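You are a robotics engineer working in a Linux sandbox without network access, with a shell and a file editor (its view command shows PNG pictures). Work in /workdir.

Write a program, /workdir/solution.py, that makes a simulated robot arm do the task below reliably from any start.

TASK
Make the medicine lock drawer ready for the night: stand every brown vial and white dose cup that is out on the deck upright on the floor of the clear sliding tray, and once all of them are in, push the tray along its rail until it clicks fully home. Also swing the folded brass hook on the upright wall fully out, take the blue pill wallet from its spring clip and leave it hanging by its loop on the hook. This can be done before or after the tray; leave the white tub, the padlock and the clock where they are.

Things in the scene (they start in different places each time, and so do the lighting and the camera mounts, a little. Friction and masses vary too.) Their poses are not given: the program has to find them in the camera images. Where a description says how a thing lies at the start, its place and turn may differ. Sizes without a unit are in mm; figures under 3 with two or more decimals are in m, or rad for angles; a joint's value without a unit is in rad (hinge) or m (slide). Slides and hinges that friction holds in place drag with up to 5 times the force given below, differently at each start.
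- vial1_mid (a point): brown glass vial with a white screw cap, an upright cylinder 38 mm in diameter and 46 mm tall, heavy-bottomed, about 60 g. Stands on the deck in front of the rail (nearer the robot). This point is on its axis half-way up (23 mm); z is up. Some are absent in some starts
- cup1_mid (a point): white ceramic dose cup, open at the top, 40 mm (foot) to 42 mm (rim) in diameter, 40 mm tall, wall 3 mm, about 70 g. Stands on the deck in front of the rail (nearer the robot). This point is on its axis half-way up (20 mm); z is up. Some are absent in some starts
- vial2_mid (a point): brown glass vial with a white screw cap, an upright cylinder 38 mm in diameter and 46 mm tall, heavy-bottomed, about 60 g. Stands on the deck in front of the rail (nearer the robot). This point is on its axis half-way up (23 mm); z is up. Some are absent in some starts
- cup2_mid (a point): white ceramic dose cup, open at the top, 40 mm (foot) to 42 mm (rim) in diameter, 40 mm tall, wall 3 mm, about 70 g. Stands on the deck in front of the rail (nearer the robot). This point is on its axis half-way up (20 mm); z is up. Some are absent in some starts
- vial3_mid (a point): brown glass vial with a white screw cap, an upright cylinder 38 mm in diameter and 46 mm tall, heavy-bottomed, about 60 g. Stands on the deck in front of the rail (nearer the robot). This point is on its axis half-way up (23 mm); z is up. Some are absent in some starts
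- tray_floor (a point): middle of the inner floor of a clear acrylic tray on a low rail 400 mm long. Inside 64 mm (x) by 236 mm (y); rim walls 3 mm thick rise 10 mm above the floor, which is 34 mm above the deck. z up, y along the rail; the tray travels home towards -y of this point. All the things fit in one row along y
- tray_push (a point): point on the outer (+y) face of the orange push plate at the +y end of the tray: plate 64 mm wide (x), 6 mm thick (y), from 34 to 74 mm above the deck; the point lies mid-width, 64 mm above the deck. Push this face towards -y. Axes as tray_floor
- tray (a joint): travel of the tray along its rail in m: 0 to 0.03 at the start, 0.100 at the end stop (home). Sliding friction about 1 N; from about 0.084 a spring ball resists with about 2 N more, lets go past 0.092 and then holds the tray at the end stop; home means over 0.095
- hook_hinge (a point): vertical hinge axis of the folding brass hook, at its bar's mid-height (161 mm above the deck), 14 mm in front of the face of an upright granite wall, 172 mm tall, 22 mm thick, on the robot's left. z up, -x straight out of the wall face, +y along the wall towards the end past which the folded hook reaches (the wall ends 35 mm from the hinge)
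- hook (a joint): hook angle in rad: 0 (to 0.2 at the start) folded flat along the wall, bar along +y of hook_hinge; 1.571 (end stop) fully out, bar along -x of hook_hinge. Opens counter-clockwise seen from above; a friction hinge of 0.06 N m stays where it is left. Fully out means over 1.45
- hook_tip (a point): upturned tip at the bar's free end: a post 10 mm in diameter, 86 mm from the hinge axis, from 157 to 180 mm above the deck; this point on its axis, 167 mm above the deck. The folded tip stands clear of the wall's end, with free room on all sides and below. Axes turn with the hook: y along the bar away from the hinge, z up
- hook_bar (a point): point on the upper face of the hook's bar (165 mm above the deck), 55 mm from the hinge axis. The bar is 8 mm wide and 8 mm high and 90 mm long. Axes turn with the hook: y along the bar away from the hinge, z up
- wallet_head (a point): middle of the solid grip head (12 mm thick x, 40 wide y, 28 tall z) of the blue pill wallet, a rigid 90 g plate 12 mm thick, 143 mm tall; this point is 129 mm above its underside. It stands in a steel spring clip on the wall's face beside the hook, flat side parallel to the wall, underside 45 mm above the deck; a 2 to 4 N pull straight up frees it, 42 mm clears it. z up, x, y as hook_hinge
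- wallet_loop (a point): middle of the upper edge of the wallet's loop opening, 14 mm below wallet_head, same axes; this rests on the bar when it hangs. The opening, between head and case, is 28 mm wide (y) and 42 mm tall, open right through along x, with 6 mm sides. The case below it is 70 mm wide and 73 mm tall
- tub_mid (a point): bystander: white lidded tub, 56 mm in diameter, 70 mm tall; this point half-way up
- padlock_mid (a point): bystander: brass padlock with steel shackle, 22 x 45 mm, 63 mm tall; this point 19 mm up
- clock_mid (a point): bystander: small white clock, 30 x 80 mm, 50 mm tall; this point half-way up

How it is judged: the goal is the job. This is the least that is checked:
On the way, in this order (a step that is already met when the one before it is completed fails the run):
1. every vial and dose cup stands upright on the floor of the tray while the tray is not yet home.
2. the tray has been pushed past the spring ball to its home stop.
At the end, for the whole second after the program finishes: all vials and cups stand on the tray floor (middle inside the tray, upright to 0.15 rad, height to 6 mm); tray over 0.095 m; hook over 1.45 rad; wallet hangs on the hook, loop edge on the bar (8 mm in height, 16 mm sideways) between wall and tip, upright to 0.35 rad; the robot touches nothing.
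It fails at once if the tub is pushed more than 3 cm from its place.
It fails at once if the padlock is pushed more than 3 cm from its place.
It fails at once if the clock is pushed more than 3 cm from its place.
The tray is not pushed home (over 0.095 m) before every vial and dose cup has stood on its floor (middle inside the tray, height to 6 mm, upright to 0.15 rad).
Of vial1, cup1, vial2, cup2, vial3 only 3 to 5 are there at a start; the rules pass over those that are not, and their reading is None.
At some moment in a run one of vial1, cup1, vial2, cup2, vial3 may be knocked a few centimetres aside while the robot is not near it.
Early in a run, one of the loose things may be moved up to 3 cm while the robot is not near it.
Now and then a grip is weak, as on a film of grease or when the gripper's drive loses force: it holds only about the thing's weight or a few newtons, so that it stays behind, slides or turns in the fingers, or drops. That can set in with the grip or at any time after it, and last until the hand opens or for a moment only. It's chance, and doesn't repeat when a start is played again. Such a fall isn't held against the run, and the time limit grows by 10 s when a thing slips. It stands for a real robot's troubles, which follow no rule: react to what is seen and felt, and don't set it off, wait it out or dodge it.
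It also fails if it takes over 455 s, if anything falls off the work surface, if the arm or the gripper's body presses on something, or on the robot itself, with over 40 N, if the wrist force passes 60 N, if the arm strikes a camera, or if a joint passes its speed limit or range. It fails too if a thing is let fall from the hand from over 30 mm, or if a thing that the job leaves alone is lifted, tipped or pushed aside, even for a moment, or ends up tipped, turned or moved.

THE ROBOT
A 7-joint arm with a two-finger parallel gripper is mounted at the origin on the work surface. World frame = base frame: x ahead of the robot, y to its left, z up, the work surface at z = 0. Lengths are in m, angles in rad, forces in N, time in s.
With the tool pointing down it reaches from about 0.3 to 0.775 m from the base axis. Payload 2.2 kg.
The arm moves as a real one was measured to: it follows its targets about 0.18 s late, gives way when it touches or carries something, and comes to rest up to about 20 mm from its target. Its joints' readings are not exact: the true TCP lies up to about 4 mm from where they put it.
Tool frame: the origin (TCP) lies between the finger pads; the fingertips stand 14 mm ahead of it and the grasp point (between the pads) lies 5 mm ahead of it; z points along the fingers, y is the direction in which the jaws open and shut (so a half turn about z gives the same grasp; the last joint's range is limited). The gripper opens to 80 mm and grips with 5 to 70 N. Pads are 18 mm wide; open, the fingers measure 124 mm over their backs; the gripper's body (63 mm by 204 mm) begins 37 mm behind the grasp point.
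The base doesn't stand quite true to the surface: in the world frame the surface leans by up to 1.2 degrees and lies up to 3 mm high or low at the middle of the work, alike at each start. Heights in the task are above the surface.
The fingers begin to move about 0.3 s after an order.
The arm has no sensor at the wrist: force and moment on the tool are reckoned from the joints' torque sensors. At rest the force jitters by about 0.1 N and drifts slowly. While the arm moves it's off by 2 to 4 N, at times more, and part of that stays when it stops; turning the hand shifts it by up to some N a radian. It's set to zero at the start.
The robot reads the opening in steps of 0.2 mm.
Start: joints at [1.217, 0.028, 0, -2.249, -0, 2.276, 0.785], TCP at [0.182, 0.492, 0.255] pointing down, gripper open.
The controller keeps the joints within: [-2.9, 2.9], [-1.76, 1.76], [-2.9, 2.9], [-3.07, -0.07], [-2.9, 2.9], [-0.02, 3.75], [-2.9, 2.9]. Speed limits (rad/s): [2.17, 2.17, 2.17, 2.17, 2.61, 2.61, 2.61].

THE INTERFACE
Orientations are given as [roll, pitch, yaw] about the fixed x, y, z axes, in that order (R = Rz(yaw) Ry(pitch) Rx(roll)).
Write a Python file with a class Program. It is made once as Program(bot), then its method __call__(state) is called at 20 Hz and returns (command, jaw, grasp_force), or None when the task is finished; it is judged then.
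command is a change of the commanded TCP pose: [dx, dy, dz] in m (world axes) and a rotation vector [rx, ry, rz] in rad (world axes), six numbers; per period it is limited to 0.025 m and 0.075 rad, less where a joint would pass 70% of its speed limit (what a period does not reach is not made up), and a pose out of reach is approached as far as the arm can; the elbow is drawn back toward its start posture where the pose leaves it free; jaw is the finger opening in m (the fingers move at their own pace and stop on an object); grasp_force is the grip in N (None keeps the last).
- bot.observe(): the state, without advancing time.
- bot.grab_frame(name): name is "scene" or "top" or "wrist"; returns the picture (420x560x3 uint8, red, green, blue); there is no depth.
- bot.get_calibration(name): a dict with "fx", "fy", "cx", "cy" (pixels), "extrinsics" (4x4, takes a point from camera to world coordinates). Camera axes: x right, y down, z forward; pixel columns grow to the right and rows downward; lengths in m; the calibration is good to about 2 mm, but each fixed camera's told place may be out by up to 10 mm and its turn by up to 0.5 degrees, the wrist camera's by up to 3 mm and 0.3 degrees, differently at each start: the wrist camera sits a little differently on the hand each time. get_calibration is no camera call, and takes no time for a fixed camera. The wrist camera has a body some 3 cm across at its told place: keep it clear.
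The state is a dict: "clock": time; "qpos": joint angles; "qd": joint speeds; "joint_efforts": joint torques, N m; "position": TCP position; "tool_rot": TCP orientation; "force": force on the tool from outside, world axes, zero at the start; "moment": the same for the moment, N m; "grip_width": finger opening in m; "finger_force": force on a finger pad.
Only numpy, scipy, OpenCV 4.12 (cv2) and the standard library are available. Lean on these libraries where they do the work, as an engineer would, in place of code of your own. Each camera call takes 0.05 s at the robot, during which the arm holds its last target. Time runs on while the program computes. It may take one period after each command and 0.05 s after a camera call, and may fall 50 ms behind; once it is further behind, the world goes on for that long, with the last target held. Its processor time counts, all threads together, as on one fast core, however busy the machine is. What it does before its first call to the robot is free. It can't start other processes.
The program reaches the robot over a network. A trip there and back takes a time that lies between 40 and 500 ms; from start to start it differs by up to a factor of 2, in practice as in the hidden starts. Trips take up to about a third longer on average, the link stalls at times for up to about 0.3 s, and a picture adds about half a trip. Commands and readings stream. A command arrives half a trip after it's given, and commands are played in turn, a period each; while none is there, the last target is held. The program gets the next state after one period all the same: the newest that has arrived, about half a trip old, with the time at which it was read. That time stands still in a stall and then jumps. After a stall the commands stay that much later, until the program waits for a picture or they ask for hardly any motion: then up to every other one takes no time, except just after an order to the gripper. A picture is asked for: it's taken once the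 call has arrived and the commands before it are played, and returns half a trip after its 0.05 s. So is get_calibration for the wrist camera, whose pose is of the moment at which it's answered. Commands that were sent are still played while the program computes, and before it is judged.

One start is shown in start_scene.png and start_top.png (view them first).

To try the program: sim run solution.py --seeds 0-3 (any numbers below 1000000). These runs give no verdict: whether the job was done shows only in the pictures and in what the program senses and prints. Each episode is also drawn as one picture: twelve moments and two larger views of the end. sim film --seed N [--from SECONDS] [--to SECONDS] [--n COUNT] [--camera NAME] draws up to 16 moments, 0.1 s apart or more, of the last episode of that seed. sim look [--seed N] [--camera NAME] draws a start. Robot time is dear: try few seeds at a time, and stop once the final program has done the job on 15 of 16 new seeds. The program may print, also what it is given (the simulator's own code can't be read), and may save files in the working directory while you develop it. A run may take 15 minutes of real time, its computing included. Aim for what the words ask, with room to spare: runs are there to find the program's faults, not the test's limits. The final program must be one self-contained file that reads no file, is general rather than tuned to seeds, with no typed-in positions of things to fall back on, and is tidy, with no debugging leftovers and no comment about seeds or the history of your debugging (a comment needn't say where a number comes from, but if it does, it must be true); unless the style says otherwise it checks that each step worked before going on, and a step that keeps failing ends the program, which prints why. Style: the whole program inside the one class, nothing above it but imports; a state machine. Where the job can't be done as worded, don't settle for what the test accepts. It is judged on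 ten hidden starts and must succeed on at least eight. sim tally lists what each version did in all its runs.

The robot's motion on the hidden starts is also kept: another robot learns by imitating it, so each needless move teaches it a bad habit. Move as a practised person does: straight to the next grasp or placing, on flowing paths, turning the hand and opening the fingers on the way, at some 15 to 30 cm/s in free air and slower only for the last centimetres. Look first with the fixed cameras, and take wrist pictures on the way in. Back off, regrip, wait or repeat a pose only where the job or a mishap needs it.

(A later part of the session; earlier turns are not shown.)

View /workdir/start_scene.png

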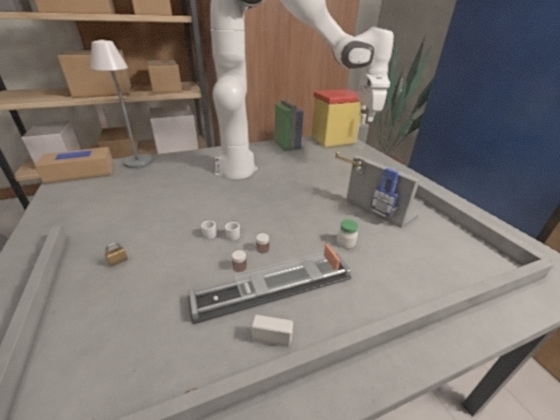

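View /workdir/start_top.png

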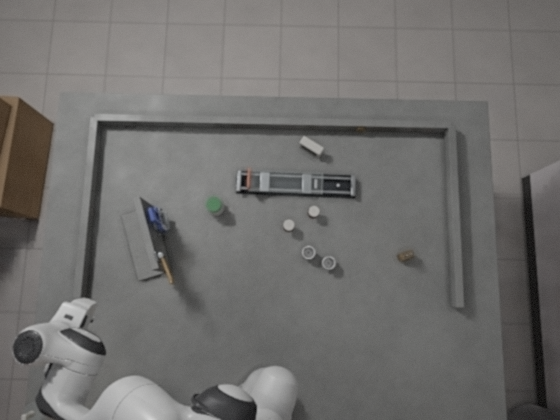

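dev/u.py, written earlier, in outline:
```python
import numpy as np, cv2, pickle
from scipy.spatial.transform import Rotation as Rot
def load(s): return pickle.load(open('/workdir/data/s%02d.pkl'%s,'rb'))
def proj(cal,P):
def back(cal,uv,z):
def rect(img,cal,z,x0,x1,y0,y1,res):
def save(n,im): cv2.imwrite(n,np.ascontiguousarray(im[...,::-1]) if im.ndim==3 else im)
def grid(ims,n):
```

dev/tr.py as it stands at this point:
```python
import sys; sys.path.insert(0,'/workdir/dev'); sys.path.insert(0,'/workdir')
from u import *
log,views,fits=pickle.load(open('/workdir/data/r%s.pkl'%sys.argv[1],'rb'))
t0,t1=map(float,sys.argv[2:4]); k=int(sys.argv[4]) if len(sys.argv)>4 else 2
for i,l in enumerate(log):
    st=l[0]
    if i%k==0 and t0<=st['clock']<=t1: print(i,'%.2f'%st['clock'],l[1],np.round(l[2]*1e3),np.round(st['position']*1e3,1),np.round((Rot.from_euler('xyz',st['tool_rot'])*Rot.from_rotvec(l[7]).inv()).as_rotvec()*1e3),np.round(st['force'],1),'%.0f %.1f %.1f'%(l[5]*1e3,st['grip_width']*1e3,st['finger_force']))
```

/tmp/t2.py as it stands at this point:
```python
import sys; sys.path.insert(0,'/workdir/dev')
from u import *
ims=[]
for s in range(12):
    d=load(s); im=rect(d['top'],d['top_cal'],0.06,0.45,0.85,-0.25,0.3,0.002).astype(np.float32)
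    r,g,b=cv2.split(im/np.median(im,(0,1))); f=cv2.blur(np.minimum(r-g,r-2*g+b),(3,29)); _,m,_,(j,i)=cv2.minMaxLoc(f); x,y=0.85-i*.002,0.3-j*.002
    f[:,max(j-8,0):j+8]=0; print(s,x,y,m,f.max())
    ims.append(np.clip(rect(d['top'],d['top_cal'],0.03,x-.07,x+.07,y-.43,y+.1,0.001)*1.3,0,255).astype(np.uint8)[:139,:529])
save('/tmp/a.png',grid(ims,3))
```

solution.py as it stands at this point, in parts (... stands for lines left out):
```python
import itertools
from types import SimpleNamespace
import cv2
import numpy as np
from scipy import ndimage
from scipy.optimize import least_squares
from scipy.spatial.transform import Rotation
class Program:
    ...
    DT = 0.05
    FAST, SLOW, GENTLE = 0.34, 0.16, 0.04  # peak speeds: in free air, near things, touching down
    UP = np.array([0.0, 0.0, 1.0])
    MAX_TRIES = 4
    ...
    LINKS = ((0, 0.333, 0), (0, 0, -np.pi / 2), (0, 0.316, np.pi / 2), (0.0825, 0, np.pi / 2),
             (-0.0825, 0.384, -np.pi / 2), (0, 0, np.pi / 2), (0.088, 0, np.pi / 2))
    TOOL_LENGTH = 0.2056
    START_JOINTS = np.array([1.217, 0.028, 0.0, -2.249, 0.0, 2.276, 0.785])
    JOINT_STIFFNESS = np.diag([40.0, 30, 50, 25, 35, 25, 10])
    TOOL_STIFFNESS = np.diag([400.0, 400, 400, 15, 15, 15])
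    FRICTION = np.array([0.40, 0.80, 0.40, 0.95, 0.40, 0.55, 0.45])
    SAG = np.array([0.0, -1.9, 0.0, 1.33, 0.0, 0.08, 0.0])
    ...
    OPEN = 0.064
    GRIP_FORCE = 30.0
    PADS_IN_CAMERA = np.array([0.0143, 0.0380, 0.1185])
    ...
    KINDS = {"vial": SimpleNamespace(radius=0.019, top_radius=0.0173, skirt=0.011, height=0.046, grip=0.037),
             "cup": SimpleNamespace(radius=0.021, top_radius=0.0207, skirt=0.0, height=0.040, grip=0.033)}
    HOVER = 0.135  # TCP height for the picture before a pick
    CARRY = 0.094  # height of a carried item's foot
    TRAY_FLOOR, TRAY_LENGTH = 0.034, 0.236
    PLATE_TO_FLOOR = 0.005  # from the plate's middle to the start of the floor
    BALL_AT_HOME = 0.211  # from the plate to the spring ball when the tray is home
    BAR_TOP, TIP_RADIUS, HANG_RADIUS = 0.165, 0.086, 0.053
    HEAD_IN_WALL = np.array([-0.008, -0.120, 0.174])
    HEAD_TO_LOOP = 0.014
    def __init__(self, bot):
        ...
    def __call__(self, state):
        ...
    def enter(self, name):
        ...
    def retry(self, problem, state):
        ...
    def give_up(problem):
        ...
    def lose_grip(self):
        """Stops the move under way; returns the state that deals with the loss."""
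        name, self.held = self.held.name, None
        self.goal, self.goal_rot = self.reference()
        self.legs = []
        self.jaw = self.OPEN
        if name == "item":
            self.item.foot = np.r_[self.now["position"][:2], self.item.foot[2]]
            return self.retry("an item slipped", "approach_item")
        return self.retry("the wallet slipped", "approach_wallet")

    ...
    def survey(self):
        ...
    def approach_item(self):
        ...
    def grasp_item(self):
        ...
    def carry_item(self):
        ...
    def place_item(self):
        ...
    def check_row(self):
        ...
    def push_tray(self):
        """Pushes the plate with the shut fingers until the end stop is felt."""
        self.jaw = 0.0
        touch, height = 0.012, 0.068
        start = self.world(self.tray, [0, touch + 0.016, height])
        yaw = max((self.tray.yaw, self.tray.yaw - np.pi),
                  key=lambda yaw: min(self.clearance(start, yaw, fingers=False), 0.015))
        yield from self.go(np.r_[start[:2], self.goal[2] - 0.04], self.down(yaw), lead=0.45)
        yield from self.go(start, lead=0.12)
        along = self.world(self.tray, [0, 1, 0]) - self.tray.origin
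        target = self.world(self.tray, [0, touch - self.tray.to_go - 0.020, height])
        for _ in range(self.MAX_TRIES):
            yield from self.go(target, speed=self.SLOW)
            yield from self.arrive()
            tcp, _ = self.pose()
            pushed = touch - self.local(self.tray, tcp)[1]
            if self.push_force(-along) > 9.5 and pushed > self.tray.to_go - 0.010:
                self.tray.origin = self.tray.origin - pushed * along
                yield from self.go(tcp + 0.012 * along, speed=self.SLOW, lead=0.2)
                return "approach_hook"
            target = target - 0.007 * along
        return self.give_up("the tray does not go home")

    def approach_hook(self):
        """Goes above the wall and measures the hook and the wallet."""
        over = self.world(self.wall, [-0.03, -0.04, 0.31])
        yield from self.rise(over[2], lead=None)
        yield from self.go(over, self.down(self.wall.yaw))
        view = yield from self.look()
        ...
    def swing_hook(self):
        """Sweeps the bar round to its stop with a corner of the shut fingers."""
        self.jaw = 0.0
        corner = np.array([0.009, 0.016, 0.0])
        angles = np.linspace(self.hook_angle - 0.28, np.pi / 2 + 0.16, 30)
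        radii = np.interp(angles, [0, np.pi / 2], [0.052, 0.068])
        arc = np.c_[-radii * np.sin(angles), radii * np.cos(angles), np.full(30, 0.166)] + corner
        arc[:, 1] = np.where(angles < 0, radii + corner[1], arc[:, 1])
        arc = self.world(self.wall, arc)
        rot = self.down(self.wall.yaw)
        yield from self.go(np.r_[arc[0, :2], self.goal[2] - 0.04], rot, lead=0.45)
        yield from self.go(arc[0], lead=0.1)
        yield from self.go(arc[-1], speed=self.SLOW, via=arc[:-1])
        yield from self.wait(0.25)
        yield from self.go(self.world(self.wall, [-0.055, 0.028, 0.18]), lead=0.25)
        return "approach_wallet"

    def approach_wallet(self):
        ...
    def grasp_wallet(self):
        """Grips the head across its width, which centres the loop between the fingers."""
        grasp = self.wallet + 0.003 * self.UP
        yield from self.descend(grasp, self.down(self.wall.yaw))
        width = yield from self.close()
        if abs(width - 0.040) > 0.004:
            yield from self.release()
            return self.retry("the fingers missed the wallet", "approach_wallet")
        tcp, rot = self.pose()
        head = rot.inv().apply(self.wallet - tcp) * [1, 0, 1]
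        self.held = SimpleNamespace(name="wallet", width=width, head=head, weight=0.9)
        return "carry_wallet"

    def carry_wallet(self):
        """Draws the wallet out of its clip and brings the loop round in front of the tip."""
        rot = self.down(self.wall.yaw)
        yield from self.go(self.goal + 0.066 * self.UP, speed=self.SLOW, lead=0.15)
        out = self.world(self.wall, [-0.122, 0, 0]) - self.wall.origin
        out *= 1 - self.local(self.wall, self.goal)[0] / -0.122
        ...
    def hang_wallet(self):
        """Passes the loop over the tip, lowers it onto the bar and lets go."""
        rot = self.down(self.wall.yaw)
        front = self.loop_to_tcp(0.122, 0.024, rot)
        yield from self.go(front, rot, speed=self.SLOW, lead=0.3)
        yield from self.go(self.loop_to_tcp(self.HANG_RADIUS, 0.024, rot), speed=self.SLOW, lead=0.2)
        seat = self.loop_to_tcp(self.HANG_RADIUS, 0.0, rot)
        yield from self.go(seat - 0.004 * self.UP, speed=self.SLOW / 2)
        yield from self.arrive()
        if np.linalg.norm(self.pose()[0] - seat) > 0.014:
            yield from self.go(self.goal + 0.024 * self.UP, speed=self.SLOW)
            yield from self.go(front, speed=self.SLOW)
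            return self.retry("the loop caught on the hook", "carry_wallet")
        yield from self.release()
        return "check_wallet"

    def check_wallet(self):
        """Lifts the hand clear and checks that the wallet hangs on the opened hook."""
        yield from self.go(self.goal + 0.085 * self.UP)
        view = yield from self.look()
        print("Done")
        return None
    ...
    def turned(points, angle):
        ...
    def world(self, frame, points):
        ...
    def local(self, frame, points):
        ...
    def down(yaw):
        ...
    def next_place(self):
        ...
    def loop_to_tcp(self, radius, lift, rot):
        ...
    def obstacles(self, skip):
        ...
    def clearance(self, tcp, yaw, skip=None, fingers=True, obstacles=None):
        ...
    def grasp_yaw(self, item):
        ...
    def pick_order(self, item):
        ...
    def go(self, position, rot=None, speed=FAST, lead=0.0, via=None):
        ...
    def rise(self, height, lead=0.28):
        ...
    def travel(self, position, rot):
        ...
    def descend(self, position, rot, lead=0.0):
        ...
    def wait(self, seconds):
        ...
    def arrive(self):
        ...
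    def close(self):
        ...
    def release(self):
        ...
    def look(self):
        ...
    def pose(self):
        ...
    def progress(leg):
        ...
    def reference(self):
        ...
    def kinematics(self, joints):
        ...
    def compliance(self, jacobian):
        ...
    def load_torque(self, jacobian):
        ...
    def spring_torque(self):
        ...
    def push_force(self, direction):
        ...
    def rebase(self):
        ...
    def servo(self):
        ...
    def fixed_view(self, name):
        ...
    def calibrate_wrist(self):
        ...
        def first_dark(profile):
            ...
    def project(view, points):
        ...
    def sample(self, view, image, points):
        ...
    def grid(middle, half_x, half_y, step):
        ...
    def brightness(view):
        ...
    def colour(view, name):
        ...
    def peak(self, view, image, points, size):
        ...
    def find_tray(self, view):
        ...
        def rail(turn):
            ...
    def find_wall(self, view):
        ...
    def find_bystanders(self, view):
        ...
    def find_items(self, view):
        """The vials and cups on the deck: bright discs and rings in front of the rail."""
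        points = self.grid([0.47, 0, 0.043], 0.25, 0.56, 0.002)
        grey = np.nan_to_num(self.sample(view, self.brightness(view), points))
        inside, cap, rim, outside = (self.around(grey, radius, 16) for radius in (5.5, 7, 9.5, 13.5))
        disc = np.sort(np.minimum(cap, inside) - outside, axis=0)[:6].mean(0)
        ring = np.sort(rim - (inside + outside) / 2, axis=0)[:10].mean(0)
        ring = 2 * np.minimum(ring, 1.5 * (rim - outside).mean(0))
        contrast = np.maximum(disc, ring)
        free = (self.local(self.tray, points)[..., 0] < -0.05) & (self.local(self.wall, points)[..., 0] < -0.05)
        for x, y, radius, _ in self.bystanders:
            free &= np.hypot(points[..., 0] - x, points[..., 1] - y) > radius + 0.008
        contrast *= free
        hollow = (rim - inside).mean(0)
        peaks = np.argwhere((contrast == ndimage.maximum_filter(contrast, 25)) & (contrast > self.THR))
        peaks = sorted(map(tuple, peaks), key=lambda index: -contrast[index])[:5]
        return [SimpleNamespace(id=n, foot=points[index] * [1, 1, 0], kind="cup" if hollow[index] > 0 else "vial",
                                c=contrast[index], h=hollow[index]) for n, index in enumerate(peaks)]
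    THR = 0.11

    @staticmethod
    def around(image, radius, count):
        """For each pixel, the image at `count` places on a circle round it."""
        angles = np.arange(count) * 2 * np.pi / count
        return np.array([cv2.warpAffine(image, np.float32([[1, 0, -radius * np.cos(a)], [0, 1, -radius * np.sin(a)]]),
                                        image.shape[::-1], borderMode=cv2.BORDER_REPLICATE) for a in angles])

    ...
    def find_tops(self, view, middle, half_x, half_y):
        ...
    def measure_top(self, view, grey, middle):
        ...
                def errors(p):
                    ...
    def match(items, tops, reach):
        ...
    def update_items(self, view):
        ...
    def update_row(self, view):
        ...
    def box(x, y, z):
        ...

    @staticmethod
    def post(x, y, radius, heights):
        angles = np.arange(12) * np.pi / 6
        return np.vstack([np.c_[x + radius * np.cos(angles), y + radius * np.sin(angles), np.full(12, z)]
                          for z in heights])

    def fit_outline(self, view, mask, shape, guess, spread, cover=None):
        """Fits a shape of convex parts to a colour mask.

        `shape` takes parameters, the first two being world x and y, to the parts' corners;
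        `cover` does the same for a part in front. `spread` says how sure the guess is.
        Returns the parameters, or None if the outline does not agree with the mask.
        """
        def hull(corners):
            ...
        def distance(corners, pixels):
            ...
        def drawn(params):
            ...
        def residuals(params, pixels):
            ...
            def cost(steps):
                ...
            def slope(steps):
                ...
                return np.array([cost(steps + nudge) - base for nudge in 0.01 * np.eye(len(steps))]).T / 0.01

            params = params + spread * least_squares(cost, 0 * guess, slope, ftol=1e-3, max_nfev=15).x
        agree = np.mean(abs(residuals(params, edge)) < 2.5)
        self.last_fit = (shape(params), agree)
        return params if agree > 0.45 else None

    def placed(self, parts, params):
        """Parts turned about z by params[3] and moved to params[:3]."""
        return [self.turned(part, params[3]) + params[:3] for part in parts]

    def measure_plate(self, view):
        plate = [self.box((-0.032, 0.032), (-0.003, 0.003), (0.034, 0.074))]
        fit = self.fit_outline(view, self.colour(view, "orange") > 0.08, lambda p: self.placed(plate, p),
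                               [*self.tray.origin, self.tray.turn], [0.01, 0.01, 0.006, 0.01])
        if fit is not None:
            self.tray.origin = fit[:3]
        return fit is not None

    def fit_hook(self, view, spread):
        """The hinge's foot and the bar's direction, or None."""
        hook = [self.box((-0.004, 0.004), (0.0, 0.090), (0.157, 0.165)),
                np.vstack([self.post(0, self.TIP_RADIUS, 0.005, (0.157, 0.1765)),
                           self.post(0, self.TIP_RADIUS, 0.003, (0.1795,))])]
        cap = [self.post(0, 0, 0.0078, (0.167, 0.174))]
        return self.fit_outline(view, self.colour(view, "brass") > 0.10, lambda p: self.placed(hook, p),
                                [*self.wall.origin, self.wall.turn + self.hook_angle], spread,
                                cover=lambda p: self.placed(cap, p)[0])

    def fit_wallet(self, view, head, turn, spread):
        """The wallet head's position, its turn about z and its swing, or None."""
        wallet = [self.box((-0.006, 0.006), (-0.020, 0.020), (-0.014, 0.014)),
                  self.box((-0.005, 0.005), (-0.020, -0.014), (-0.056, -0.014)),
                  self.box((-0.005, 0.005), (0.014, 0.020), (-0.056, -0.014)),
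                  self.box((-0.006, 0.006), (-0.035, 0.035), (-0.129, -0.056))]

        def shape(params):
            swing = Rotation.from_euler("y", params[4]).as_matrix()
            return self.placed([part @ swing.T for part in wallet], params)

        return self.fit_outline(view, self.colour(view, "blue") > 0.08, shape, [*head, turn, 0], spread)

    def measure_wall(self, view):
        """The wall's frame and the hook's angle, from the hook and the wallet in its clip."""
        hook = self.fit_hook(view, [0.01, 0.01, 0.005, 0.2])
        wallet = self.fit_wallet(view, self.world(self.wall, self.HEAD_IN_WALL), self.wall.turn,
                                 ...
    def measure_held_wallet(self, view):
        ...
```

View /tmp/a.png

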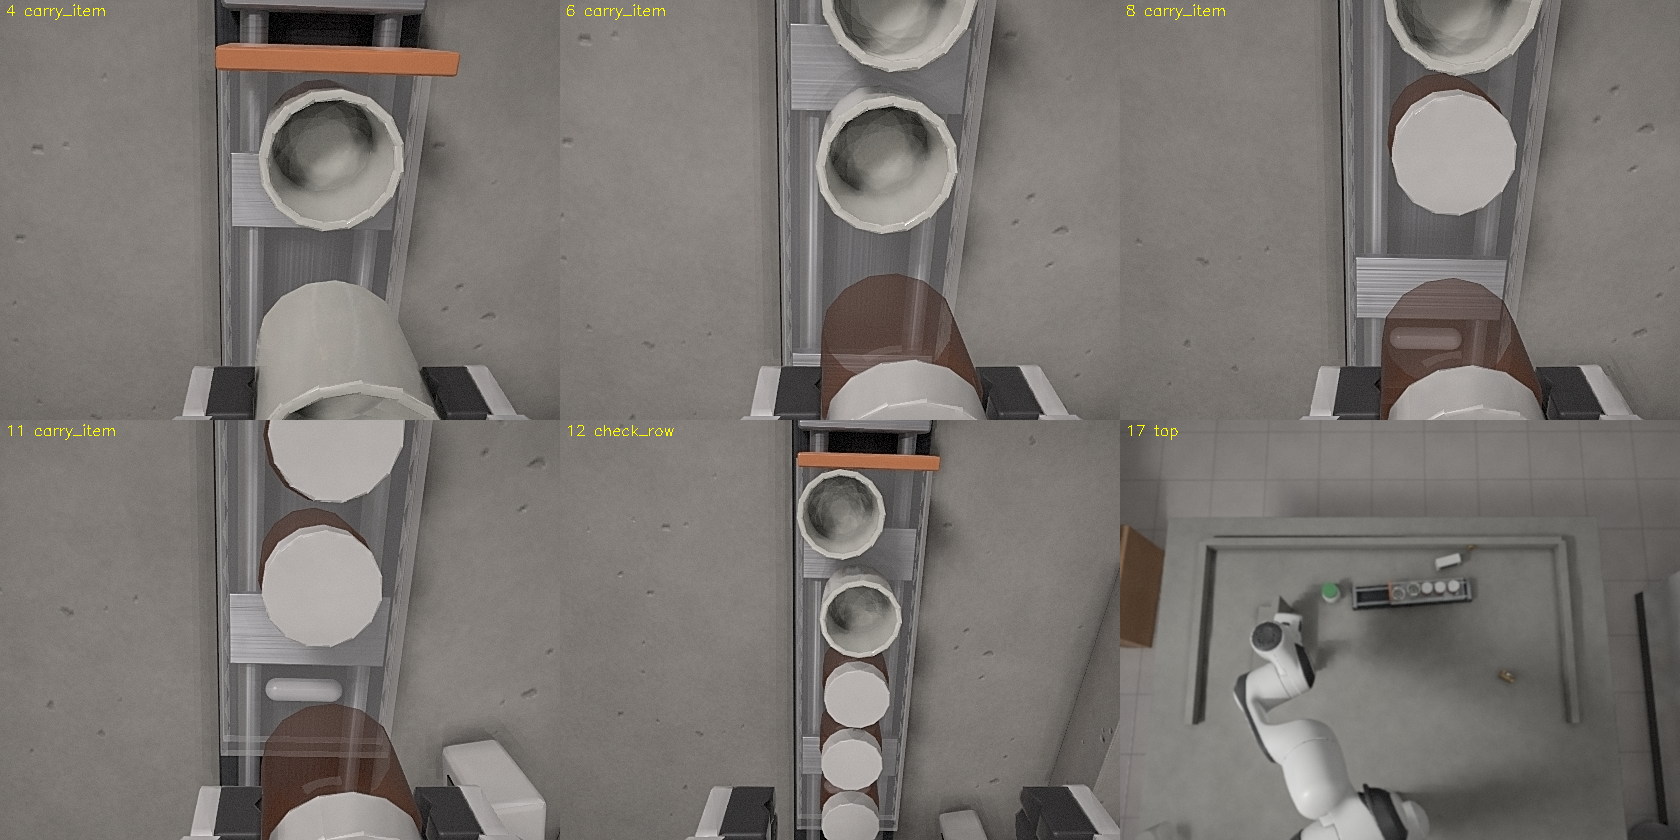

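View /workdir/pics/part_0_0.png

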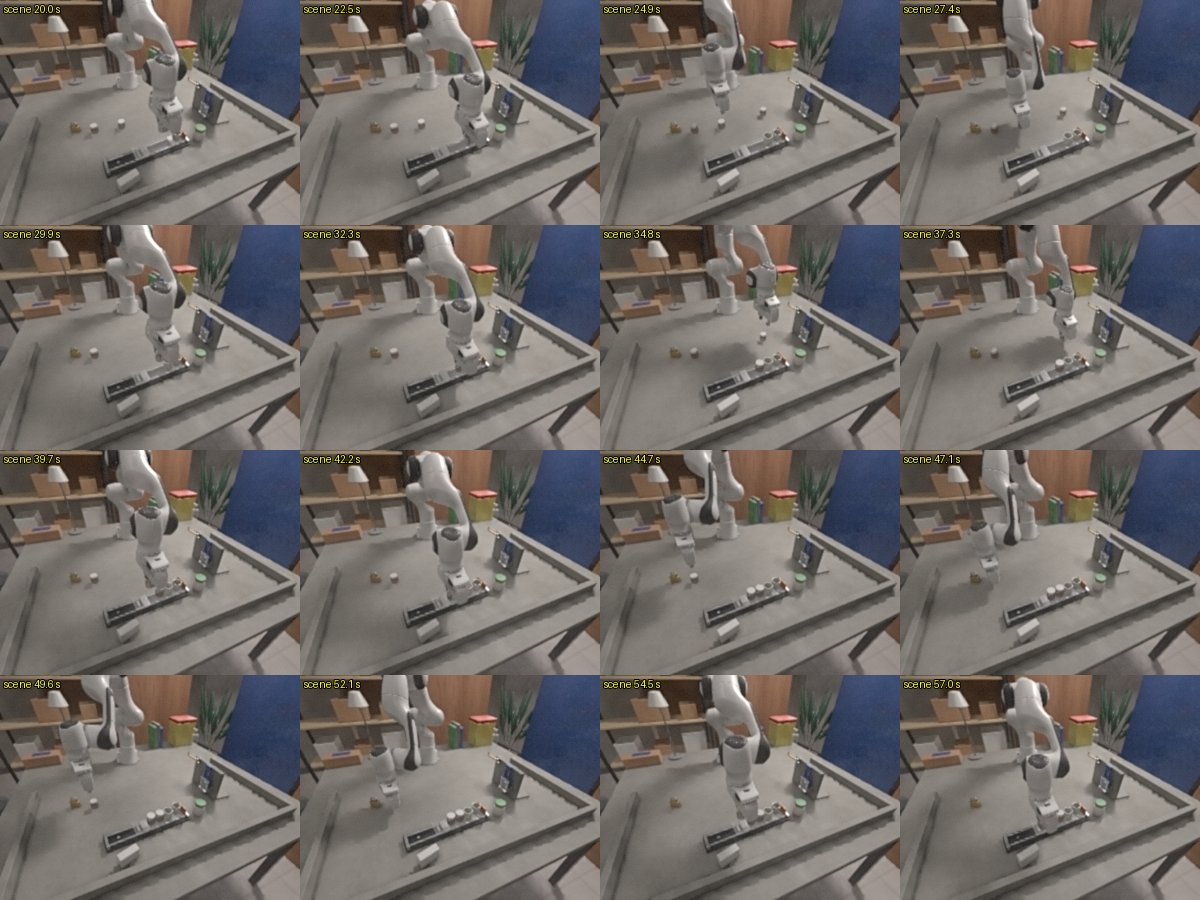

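```bash
cd /workdir; python3 - <<'E'
s=open('solution.py').read()
a=s.index("    def fit_outline("); b=s.index("    def placed(")
s=s[:a]+'''    def fit_outline(self, view, colour, shape, guess, spread, cover=None):
        """Fits a shape of convex parts to the outline of a coloured patch.

        `shape` takes parameters, the first two being world x and y, to the parts' corners;
        `cover` does the same for a part in front. `spread` says how sure the guess is.
        Returns the parameters, or None if the shape and the patch do not agree.
        """
        def hull(corners):
            return cv2.convexHull(self.project(view, corners).astype(np.float32))[:, 0]

        def distance(corners, pixels):
            polygon = hull(corners)
            sides = np.concatenate([polygon[1:], polygon[:1]]) - polygon
            normals = sides[:, ::-1] * [1, -1] / (np.hypot(*sides.T)[:, None] + 1e-9)
            return (pixels @ normals.T - (polygon * normals).sum(1)).max(1)

        def errors(params, pixels):
            outside = np.min([distance(part, pixels) for part in shape(params)], axis=0)
            if cover:
                outside = np.maximum(outside, -distance(cover(params), pixels))
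            return outside + 0.5

        guess, spread = np.array(guess, float), np.array(spread, float)
        mask = self.patch(view, colour)

        # Slide the drawn shape over the patch for a start within reach of the fit.
        drawn = np.zeros_like(mask)
        for part in shape(guess):
            cv2.fillConvexPoly(drawn, np.rint(hull(part)).astype(np.int32), 1)
        middle = shape(guess)[0].mean(0)
        per_metre = (self.project(view, middle + 0.001 * np.eye(3)[:2]) - self.project(view, middle)).T / 0.001
        reach = int(spread[0] * np.abs(per_metre).max()) + 1
        seen, drawn = (cv2.resize(image.astype(np.float32), None, fx=1 / 3, fy=1 / 3, interpolation=cv2.INTER_AREA)
                       for image in (mask, drawn))
        drawn -= 0.4 * cv2.dilate(drawn, np.ones((7, 7), np.uint8))
        overlap = cv2.matchTemplate(np.pad(seen, reach), drawn, cv2.TM_CCORR)
        params = guess.copy()
        params[:2] += np.linalg.solve(per_metre, 3.0 * (np.array(cv2.minMaxLoc(overlap)[3]) - reach))

        edge = np.argwhere(mask > cv2.erode(mask, cv2.getStructuringElement(cv2.MORPH_CROSS, (3, 3))))[:, ::-1]
        edge = edge[abs(errors(params, edge)) < 25]
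        if len(edge) < 60:
            return None
        edge = edge[::len(edge) // 250 + 1]

        # Reweighted least squares; edges inside the shape are often glare, so they count less.
        for scale in (10, 10, 6, 6, 4, 3, 2, 2, 1.5, 1.5):
            error = errors(params, edge)
            slope = np.array([errors(params + nudge, edge) - error for nudge in np.diag(0.02 * spread)]).T / 0.02
            weight = 0.5 / scale / (1 + (error / np.where(error < 0, scale, 2 * scale)) ** 2)
            system = np.vstack([slope * weight[:, None], np.eye(len(guess))])
            params -= spread * np.linalg.lstsq(system, np.r_[error * weight, (params - guess) / spread], rcond=None)[0]
        agree = np.mean(abs(errors(params, edge)) < 2.5)
        self.last_fit = (shape(params), agree)
        return params if agree > 0.45 else None

    def patch(self, view, colour):
        """The pixels of a colour, cut off where it has fallen to half."""
        level = self.colour(view, colour)
        mask = level > np.maximum(0.45 * cv2.dilate(level, np.ones((5, 5), np.uint8)), 0.07)
        return cv2.morphologyEx(mask.astype(np.uint8), cv2.MORPH_OPEN, np.ones((3, 3), np.uint8))

'''+s[b:]
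s=s.replace('self.colour(view, "orange") > 0.08','"orange"').replace('self.colour(view, "brass") > 0.10','"brass"').replace('self.colour(view, "blue") > 0.08','"blue"')
s=s.replace("self.box((-0.005, 0.005), (-0.020, -0.014)","self.box((-self.ST, self.ST), (-0.020, -0.014)").replace("self.box((-0.005, 0.005), (0.014, 0.020)","self.box((-self.ST, self.ST), (0.014, 0.020)")
s=s.replace("self.post(0, 0, 0.0078, (0.167, 0.174))","self.post(0, 0, self.CR, (0.167, self.CZ))").replace("    THR = 0.11\n","    THR = 0.11\n    ST,CR,CZ=.005,.0078,.174\n")
open('solution.py','w').write(s)
E
cat > dev/wall.py <<'E'
import sys,time; sys.path.insert(0,'/workdir/dev'); sys.path.insert(0,'/workdir')
from u import *
from solution import Program
for a in sys.argv[1].split(','):
    if '=' in a: setattr(Program,a.split('=')[0],float(a.split('=')[1]))
ims=[]
for f in sys.argv[2:]:
    log,views,fits=pickle.load(open(f,'rb'))
    P=Program(None)
    for k,(n,v,st,pk) in enumerate(views):
        if pk is None or n not in('approach_hook','approach_wallet','carry_wallet','check_wallet'): continue
        P.tray,P.wall,P.items,P.loaded,P.item,P.held,P.hook_angle,P.wallet=pickle.loads(pk); P.now=st; t=time.process_time(); P.wall.origin[2]=-.002
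        h=P.fit_hook(v,[.01,.01,.002 if n=='carry_wallet' else .01,.2]); ah=P.last_fit
        tcp,rot=P.pose()
        g={'carry_wallet':lambda:tcp+rot.apply(P.held.head),'check_wallet':lambda:P.world(P.wall,[-.053,0,.179])}.get(n,lambda:P.world(P.wall,P.HEAD_IN_WALL))()
        w=P.fit_wallet(v,g,P.wall.turn,[.01,.01,.01,.06,.003 if 'app' in n else .1]); aw=P.last_fit
        print(f[-7:],n.ljust(15),h,'%.2f'%ah[1],w,'%.2f'%aw[1],None if w is None or h is None else P.turned(w[:3]-h[:3]*[1,1,0],-(h[3]-np.pi/2 if n!='approach_hook' else w[3])),'%.2f'%(time.process_time()-t))
        im=v.image.copy()
        for p in ah[0]+aw[0]: cv2.polylines(im,[np.rint(cv2.convexHull(Program.project(v,p).astype(np.float32))).astype(np.int32)],True,(0,255,0),1)
        ims.append(im)
save('/tmp/a.png',grid(ims,4))
E
for o in ST=.005 ST=.004,CR=.008,CZ=.172 ST=.004,CR=.008,CZ=.176; do echo $o; python3 dev/wall.py $o data/a0.pkl data/a1.pkl; done
```

View /tmp/a.png

```text
ST=.005
/a0.pkl approach_hook   [0.4634 0.2967 0.0005 1.5737] 0.76 [0.5841 0.274  0.1691 1.4607 0.0003] 0.58 [-0.0093 -0.1225  0.1691] 0.13
/a0.pkl approach_wallet [0.4673 0.3016 0.0056 3.0356] 0.92 None 0.40 None 0.12
/a0.pkl carry_wallet    [ 0.4633  0.2957 -0.0035  3.0485] 1.00 [0.4518 0.1908 0.2257 1.509  0.0228] 0.59 [-0.1054  0.0017  0.2257] 0.12
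/a0.pkl check_wallet    [0.4632 0.2985 0.0034 3.0537] 0.88 [0.458  0.2426 0.1765 1.4676 0.0143] 0.79 [-0.0562  0.0002  0.1765] 0.12
/a1.pkl approach_hook   [ 0.4423  0.2937 -0.0005  1.9496] 0.82 [0.5655 0.3173 0.1688 1.8515 0.0012] 0.64 [-0.0115 -0.1249  0.1688] 0.13
/a1.pkl approach_wallet [0.4457 0.3003 0.0067 3.4087] 0.93 [0.5653 0.3219 0.1716 1.8486 0.0015] 0.62 [-0.0107 -0.121   0.1716] 0.10
/a1.pkl carry_wallet    [ 0.4452  0.2961 -0.0044  3.4219] 0.92 [0.4734 0.1915 0.2197 1.8295 0.0187] 0.74 [-0.1083  0.0019  0.2197] 0.11
/a1.pkl check_wallet    [0.4439 0.2971 0.0041 3.414 ] 0.93 [0.4583 0.2507 0.1773 1.8361 0.0186] 0.80 [-0.0485 -0.0013  0.1773] 0.11
ST=.004,CR=.008,CZ=.172
/a0.pkl approach_hook   [0.4634 0.2968 0.0005 1.5742] 0.76 [0.5844 0.2738 0.1685 1.4602 0.0002] 0.57 [-0.0095 -0.1228  0.1685] 0.10
/a0.pkl approach_wallet [0.4671 0.3014 0.0052 3.036 ] 0.91 None 0.41 None 0.12
/a0.pkl carry_wallet    [ 0.4633  0.2957 -0.0035  3.0485] 1.00 [0.4521 0.1912 0.2261 1.5108 0.0245] 0.60 [-0.1051  0.0014  0.2261] 0.11
/a0.pkl check_wallet    [0.4632 0.2983 0.0032 3.0536] 0.88 [0.458  0.2425 0.1765 1.4669 0.0142] 0.78 [-0.056   0.0003  0.1765] 0.12
/a1.pkl approach_hook   [ 0.4424  0.2938 -0.0003  1.9497] 0.82 [0.5658 0.3172 0.1685 1.8512 0.0011] 0.63 [-0.0117 -0.125   0.1685] 0.12
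/a1.pkl approach_wallet [0.4457 0.3002 0.0066 3.409 ] 0.93 [0.5653 0.3219 0.1715 1.8486 0.0015] 0.62 [-0.0107 -0.1211  0.1715] 0.12
/a1.pkl carry_wallet    [ 0.4452  0.2961 -0.0044  3.4219] 0.92 [0.473  0.1926 0.221  1.8426 0.0269] 0.72 [-0.1071  0.0019  0.221 ] 0.12
/a1.pkl check_wallet    [0.4441 0.2966 0.0035 3.4139] 0.93 [0.4582 0.2508 0.1775 1.8346 0.0192] 0.79 [-0.0479 -0.0013  0.1775] 0.12
ST=.004,CR=.008,CZ=.176
/a0.pkl approach_hook   [0.4641 0.297  0.0015 1.5735] 0.76 [0.5844 0.2738 0.1685 1.4602 0.0002] 0.57 [-0.0098 -0.1222  0.1685] 0.21
/a0.pkl approach_wallet [0.4673 0.3018 0.0056 3.0363] 0.92 None 0.41 None 0.12
/a0.pkl carry_wallet    [ 0.4633  0.2957 -0.0035  3.0485] 1.00 [0.4521 0.1912 0.2261 1.5108 0.0245] 0.60 [-0.1051  0.0014  0.2261] 0.12
/a0.pkl check_wallet    [0.4631 0.2993 0.0044 3.0543] 0.88 [0.458  0.2425 0.1765 1.4669 0.0142] 0.78 [-0.057   0.0002  0.1765] 0.12
/a1.pkl approach_hook   [ 0.4425  0.2938 -0.0001  1.9483] 0.82 [0.5658 0.3172 0.1685 1.8512 0.0011] 0.63 [-0.0116 -0.1249  0.1685] 0.11
/a1.pkl approach_wallet [0.4458 0.301  0.0075 3.4089] 0.93 [0.5653 0.3219 0.1715 1.8486 0.0015] 0.62 [-0.0114 -0.1208  0.1715] 0.11
/a1.pkl carry_wallet    [ 0.4452  0.2961 -0.0044  3.4219] 0.92 [0.473  0.1926 0.221  1.8426 0.0269] 0.72 [-0.1071  0.0019  0.221 ] 0.12
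/a1.pkl check_wallet    [0.4436 0.2981 0.0055 3.414 ] 0.92 [0.4582 0.2508 0.1775 1.8346 0.0192] 0.79 [-0.0495 -0.0014  0.1775] 0.11
```

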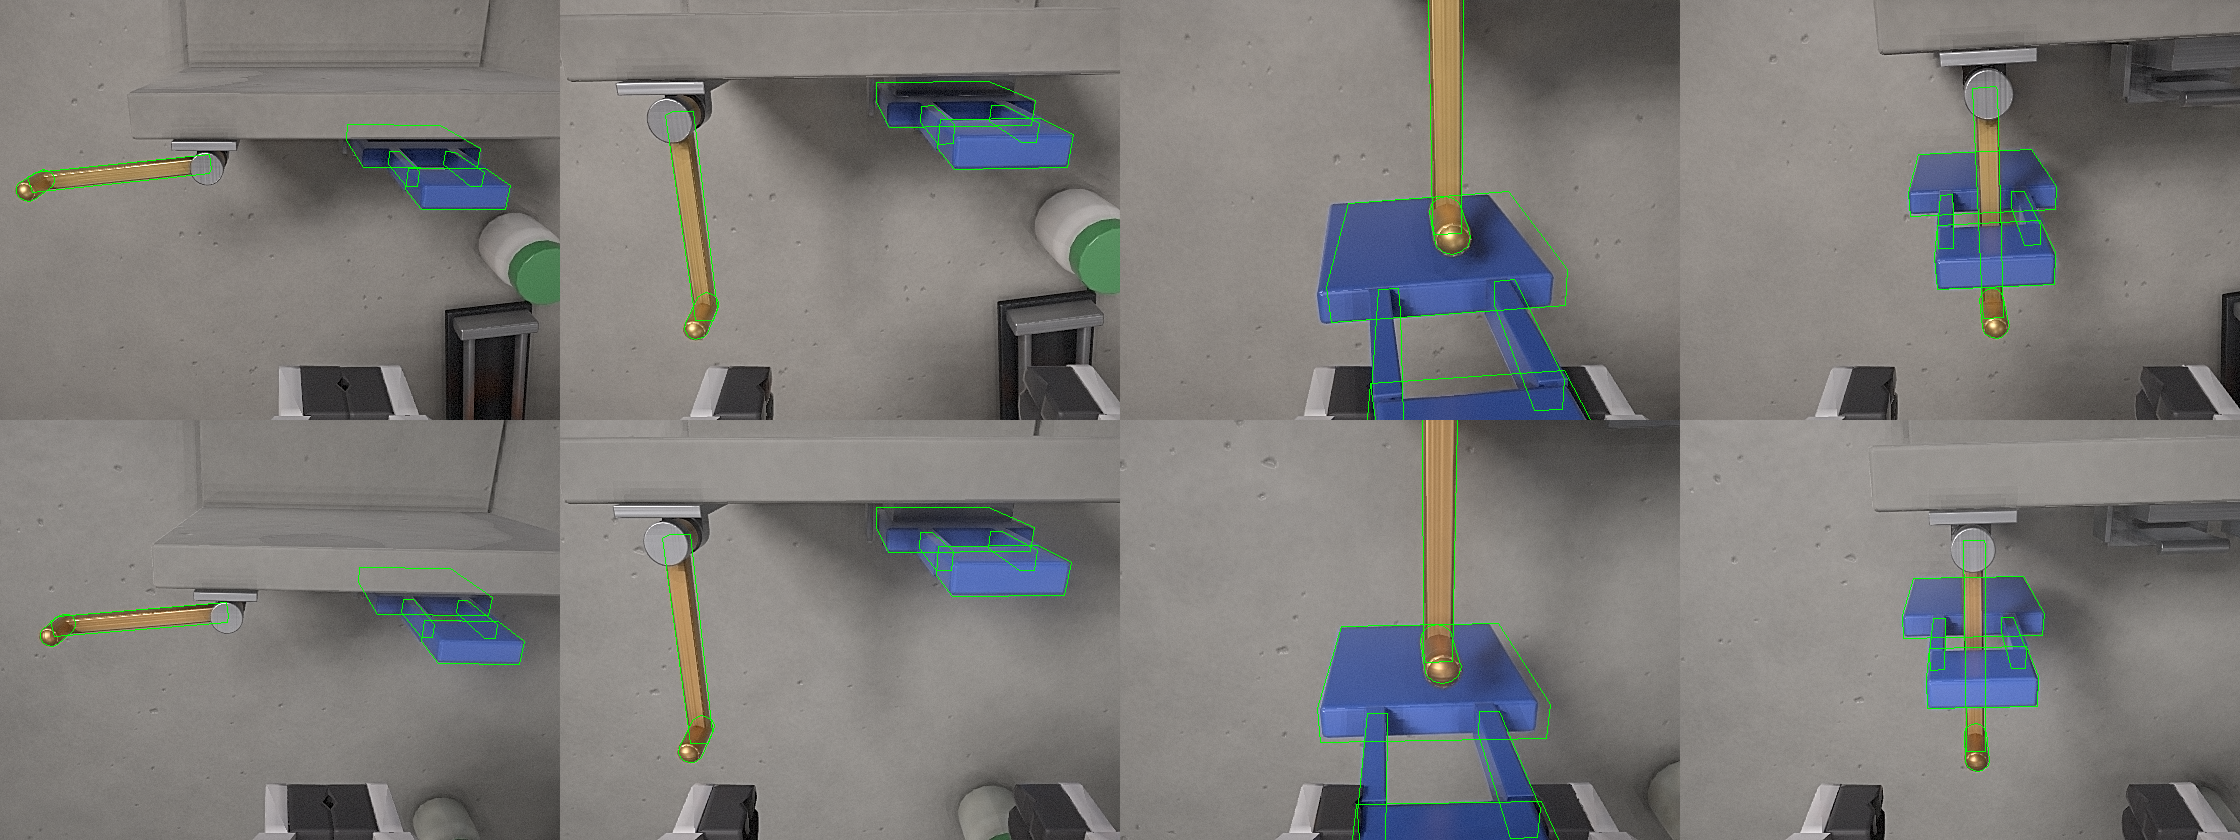

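```bash
cd /workdir; python3 - <<'E'
s=open('solution.py').read()
s=s.replace('Rotation.from_euler("y", params[4])','Rotation.from_euler("yx", params[4:])').replace("[*head, turn, 0], spread","[*head, turn, 0, 0], spread")
open('solution.py','w').write(s)
s=open('dev/wall.py').read()
s=s.replace("[.01,.01,.01,.06,.003 if 'app' in n else .1]","[.01,.01,.01,.06]+[.003 if 'app' in n else .1]*2")
open('dev/wall.py','w').write(s)
E
python3 dev/wall.py ST=.004 data/a0.pkl data/a1.pkl | grep -v approach; python3 - <<'E'
import sys; sys.path.insert(0,'/workdir/dev'); sys.path.insert(0,'/workdir')
from u import *
from solution import Program
log,views,fits=pickle.load(open('/workdir/data/a1.pkl','rb'))
a=cv2.imread('/tmp/a.png')[...,::-1]
z=lambda im:cv2.resize(im,None,fx=2.5,fy=2.5,interpolation=cv2.INTER_CUBIC)
save('/tmp/b.png',np.hstack([z(a[420+40:840,1120+170:1120+490]),z(views[15][1].image[40:,200:400]),z(views[13][1].image[40:,40:200])]))
E
```

View /tmp/b.png

```text
/a0.pkl carry_wallet    [ 0.4633  0.2957 -0.0035  3.0485] 1.00 [0.4536 0.1941 0.2288 1.459  0.043  0.0883] 0.90 [-0.102   0.0002  0.2288] 0.11
/a0.pkl check_wallet    [0.4632 0.2985 0.0034 3.0537] 0.88 [ 0.458   0.2425  0.1765  1.4669  0.0145 -0.0025] 0.79 [-0.0562  0.0003  0.1765] 0.10
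/a1.pkl carry_wallet    [ 0.4452  0.2961 -0.0044  3.4219] 0.92 [0.4739 0.1896 0.2155 1.8509 0.021  0.0097] 0.64 [-0.1102  0.0019  0.2155] 0.13
/a1.pkl check_wallet    [0.4439 0.2971 0.0041 3.414 ] 0.93 [ 0.4582  0.2508  0.1775  1.8341  0.0192 -0.0022] 0.78 [-0.0484 -0.0013  0.1775] 0.12
```

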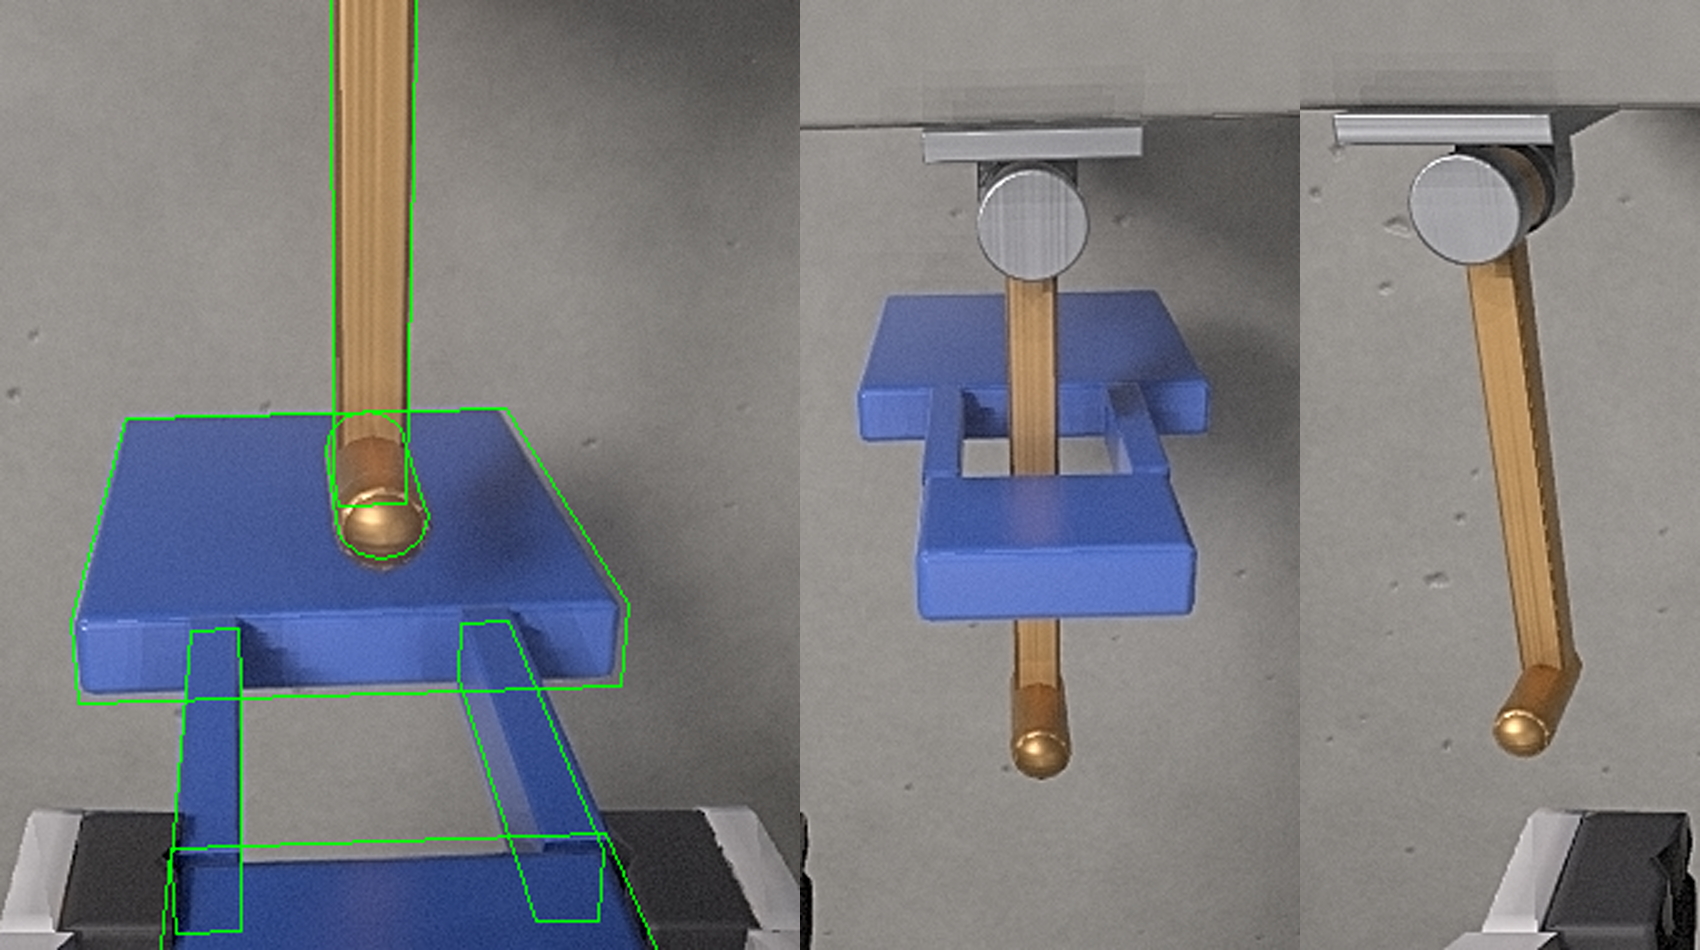

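```bash
cd /workdir; python3 - <<'E'
s=open('solution.py').read()
s=s.replace("(0.157, 0.1765)","(0.157, self.TZ)").replace("0.003, (0.1795,)","0.003, (self.TZ+.003,)").replace("ST,CR,CZ=.005,.0078,.174","ST,CR,CZ,TZ,AS=.004,.0078,.174,.1765,1")
s=s.replace("weight = 0.5 / scale / (1 + (error / np.where(error < 0, scale, 2 * scale)) ** 2)","weight = 0.5 / scale / (1 + (error / np.where(error < 0, scale, self.AS * scale)) ** 2)")
s=s.replace("""self.box((-0.006, 0.006), (-0.020, 0.020), (-0.014, 0.014))""","""self.box((-0.0057, 0.0057), (-0.020, 0.020), (-0.014, 0.0137))""").replace("self.box((-0.006, 0.006), (-0.035, 0.035), (-0.129, -0.056))","self.box((-0.0057, 0.0057), (-0.0348, 0.0348), (-0.1287, -0.0563))")
open('solution.py','w').write(s)
E
for o in TZ=.179,AS=1 TZ=.181,AS=1.4; do python3 dev/wall.py $o data/a0.pkl data/a1.pkl; done
```

```text
/a0.pkl approach_hook   [ 0.4626  0.2957 -0.0033  1.5704] 0.76 [0.584  0.2744 0.1707 1.4591 0.0001 0.0001] 0.59 [-0.0076 -0.123   0.1707] 0.11
/a0.pkl approach_wallet [0.4655 0.3002 0.0015 3.0417] 0.90 None 0.41 None 0.12
/a0.pkl carry_wallet    [ 0.4635  0.2969 -0.0036  3.0454] 0.98 [0.4532 0.189  0.2253 1.4618 0.0106 0.0744] 0.91 [-0.1083 -0.0001  0.2253] 0.12
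/a0.pkl check_wallet    [0.4634 0.2979 0.0001 3.0515] 0.88 [ 0.4579  0.2424  0.1769  1.469   0.0087 -0.0026] 0.85 [-0.0557  0.0004  0.1769] 0.11
/a1.pkl approach_hook   [ 0.442   0.2918 -0.0048  1.9445] 0.82 [0.5648 0.3178 0.171  1.847  0.001  0.0002] 0.62 [-0.0085 -0.1252  0.171 ] 0.11
/a1.pkl approach_wallet [0.4445 0.2986 0.0029 3.4155] 0.94 [0.5651 0.3219 0.1727 1.8535 0.0011 0.0001] 0.62 [-0.0102 -0.1224  0.1727] 0.13
/a1.pkl carry_wallet    [ 0.4448  0.2975 -0.0044  3.4223] 0.90 [ 0.4751  0.1872  0.2146  1.8423 -0.      0.0193] 0.84 [-0.1144  0.0015  0.2146] 0.12
/a1.pkl check_wallet    [0.4443 0.2962 0.0005 3.4144] 0.93 [ 0.4584  0.2502  0.1771  1.8371  0.0117 -0.0002] 0.86 [-0.0481 -0.0012  0.1771] 0.11
/a0.pkl approach_hook   [ 0.4622  0.2951 -0.0054  1.5692] 0.76 [0.5839 0.2744 0.1708 1.4612 0.0003 0.0001] 0.58 [-0.0072 -0.1232  0.1708] 0.11
/a0.pkl approach_wallet [0.4656 0.3003 0.0018 3.0413] 0.88 None 0.41 None 0.12
/a0.pkl carry_wallet    [ 0.4636  0.2979 -0.0035  3.045 ] 0.94 [0.4532 0.1893 0.2256 1.46   0.0116 0.0747] 0.90 [-0.1092 -0.0001  0.2256] 0.12
/a0.pkl check_wallet    [ 0.4637  0.2973 -0.0026  3.0475] 0.87 [ 0.4579  0.2426  0.1772  1.4685  0.0094 -0.0025] 0.85 [-0.055   0.0006  0.1772] 0.11
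/a1.pkl approach_hook   [ 0.4422  0.2914 -0.0059  1.9431] 0.82 [0.5648 0.3177 0.1709 1.8496 0.0013 0.0002] 0.63 [-0.0085 -0.1251  0.1709] 0.10
/a1.pkl approach_wallet [0.444  0.298  0.0012 3.4166] 0.94 [0.565  0.3219 0.1728 1.8544 0.0012 0.0001] 0.62 [-0.0098 -0.123   0.1728] 0.10
/a1.pkl carry_wallet    [ 0.4446  0.2983 -0.0042  3.422 ] 0.87 [0.4751 0.1873 0.2146 1.8422 0.0002 0.0193] 0.85 [-0.1152  0.0014  0.2146] 0.12
/a1.pkl check_wallet    [ 0.4445  0.2955 -0.0023  3.4141] 0.93 [ 0.4583  0.2505  0.1777  1.8368  0.013  -0.0011] 0.86 [-0.047  -0.0011  0.1777] 0.12
```

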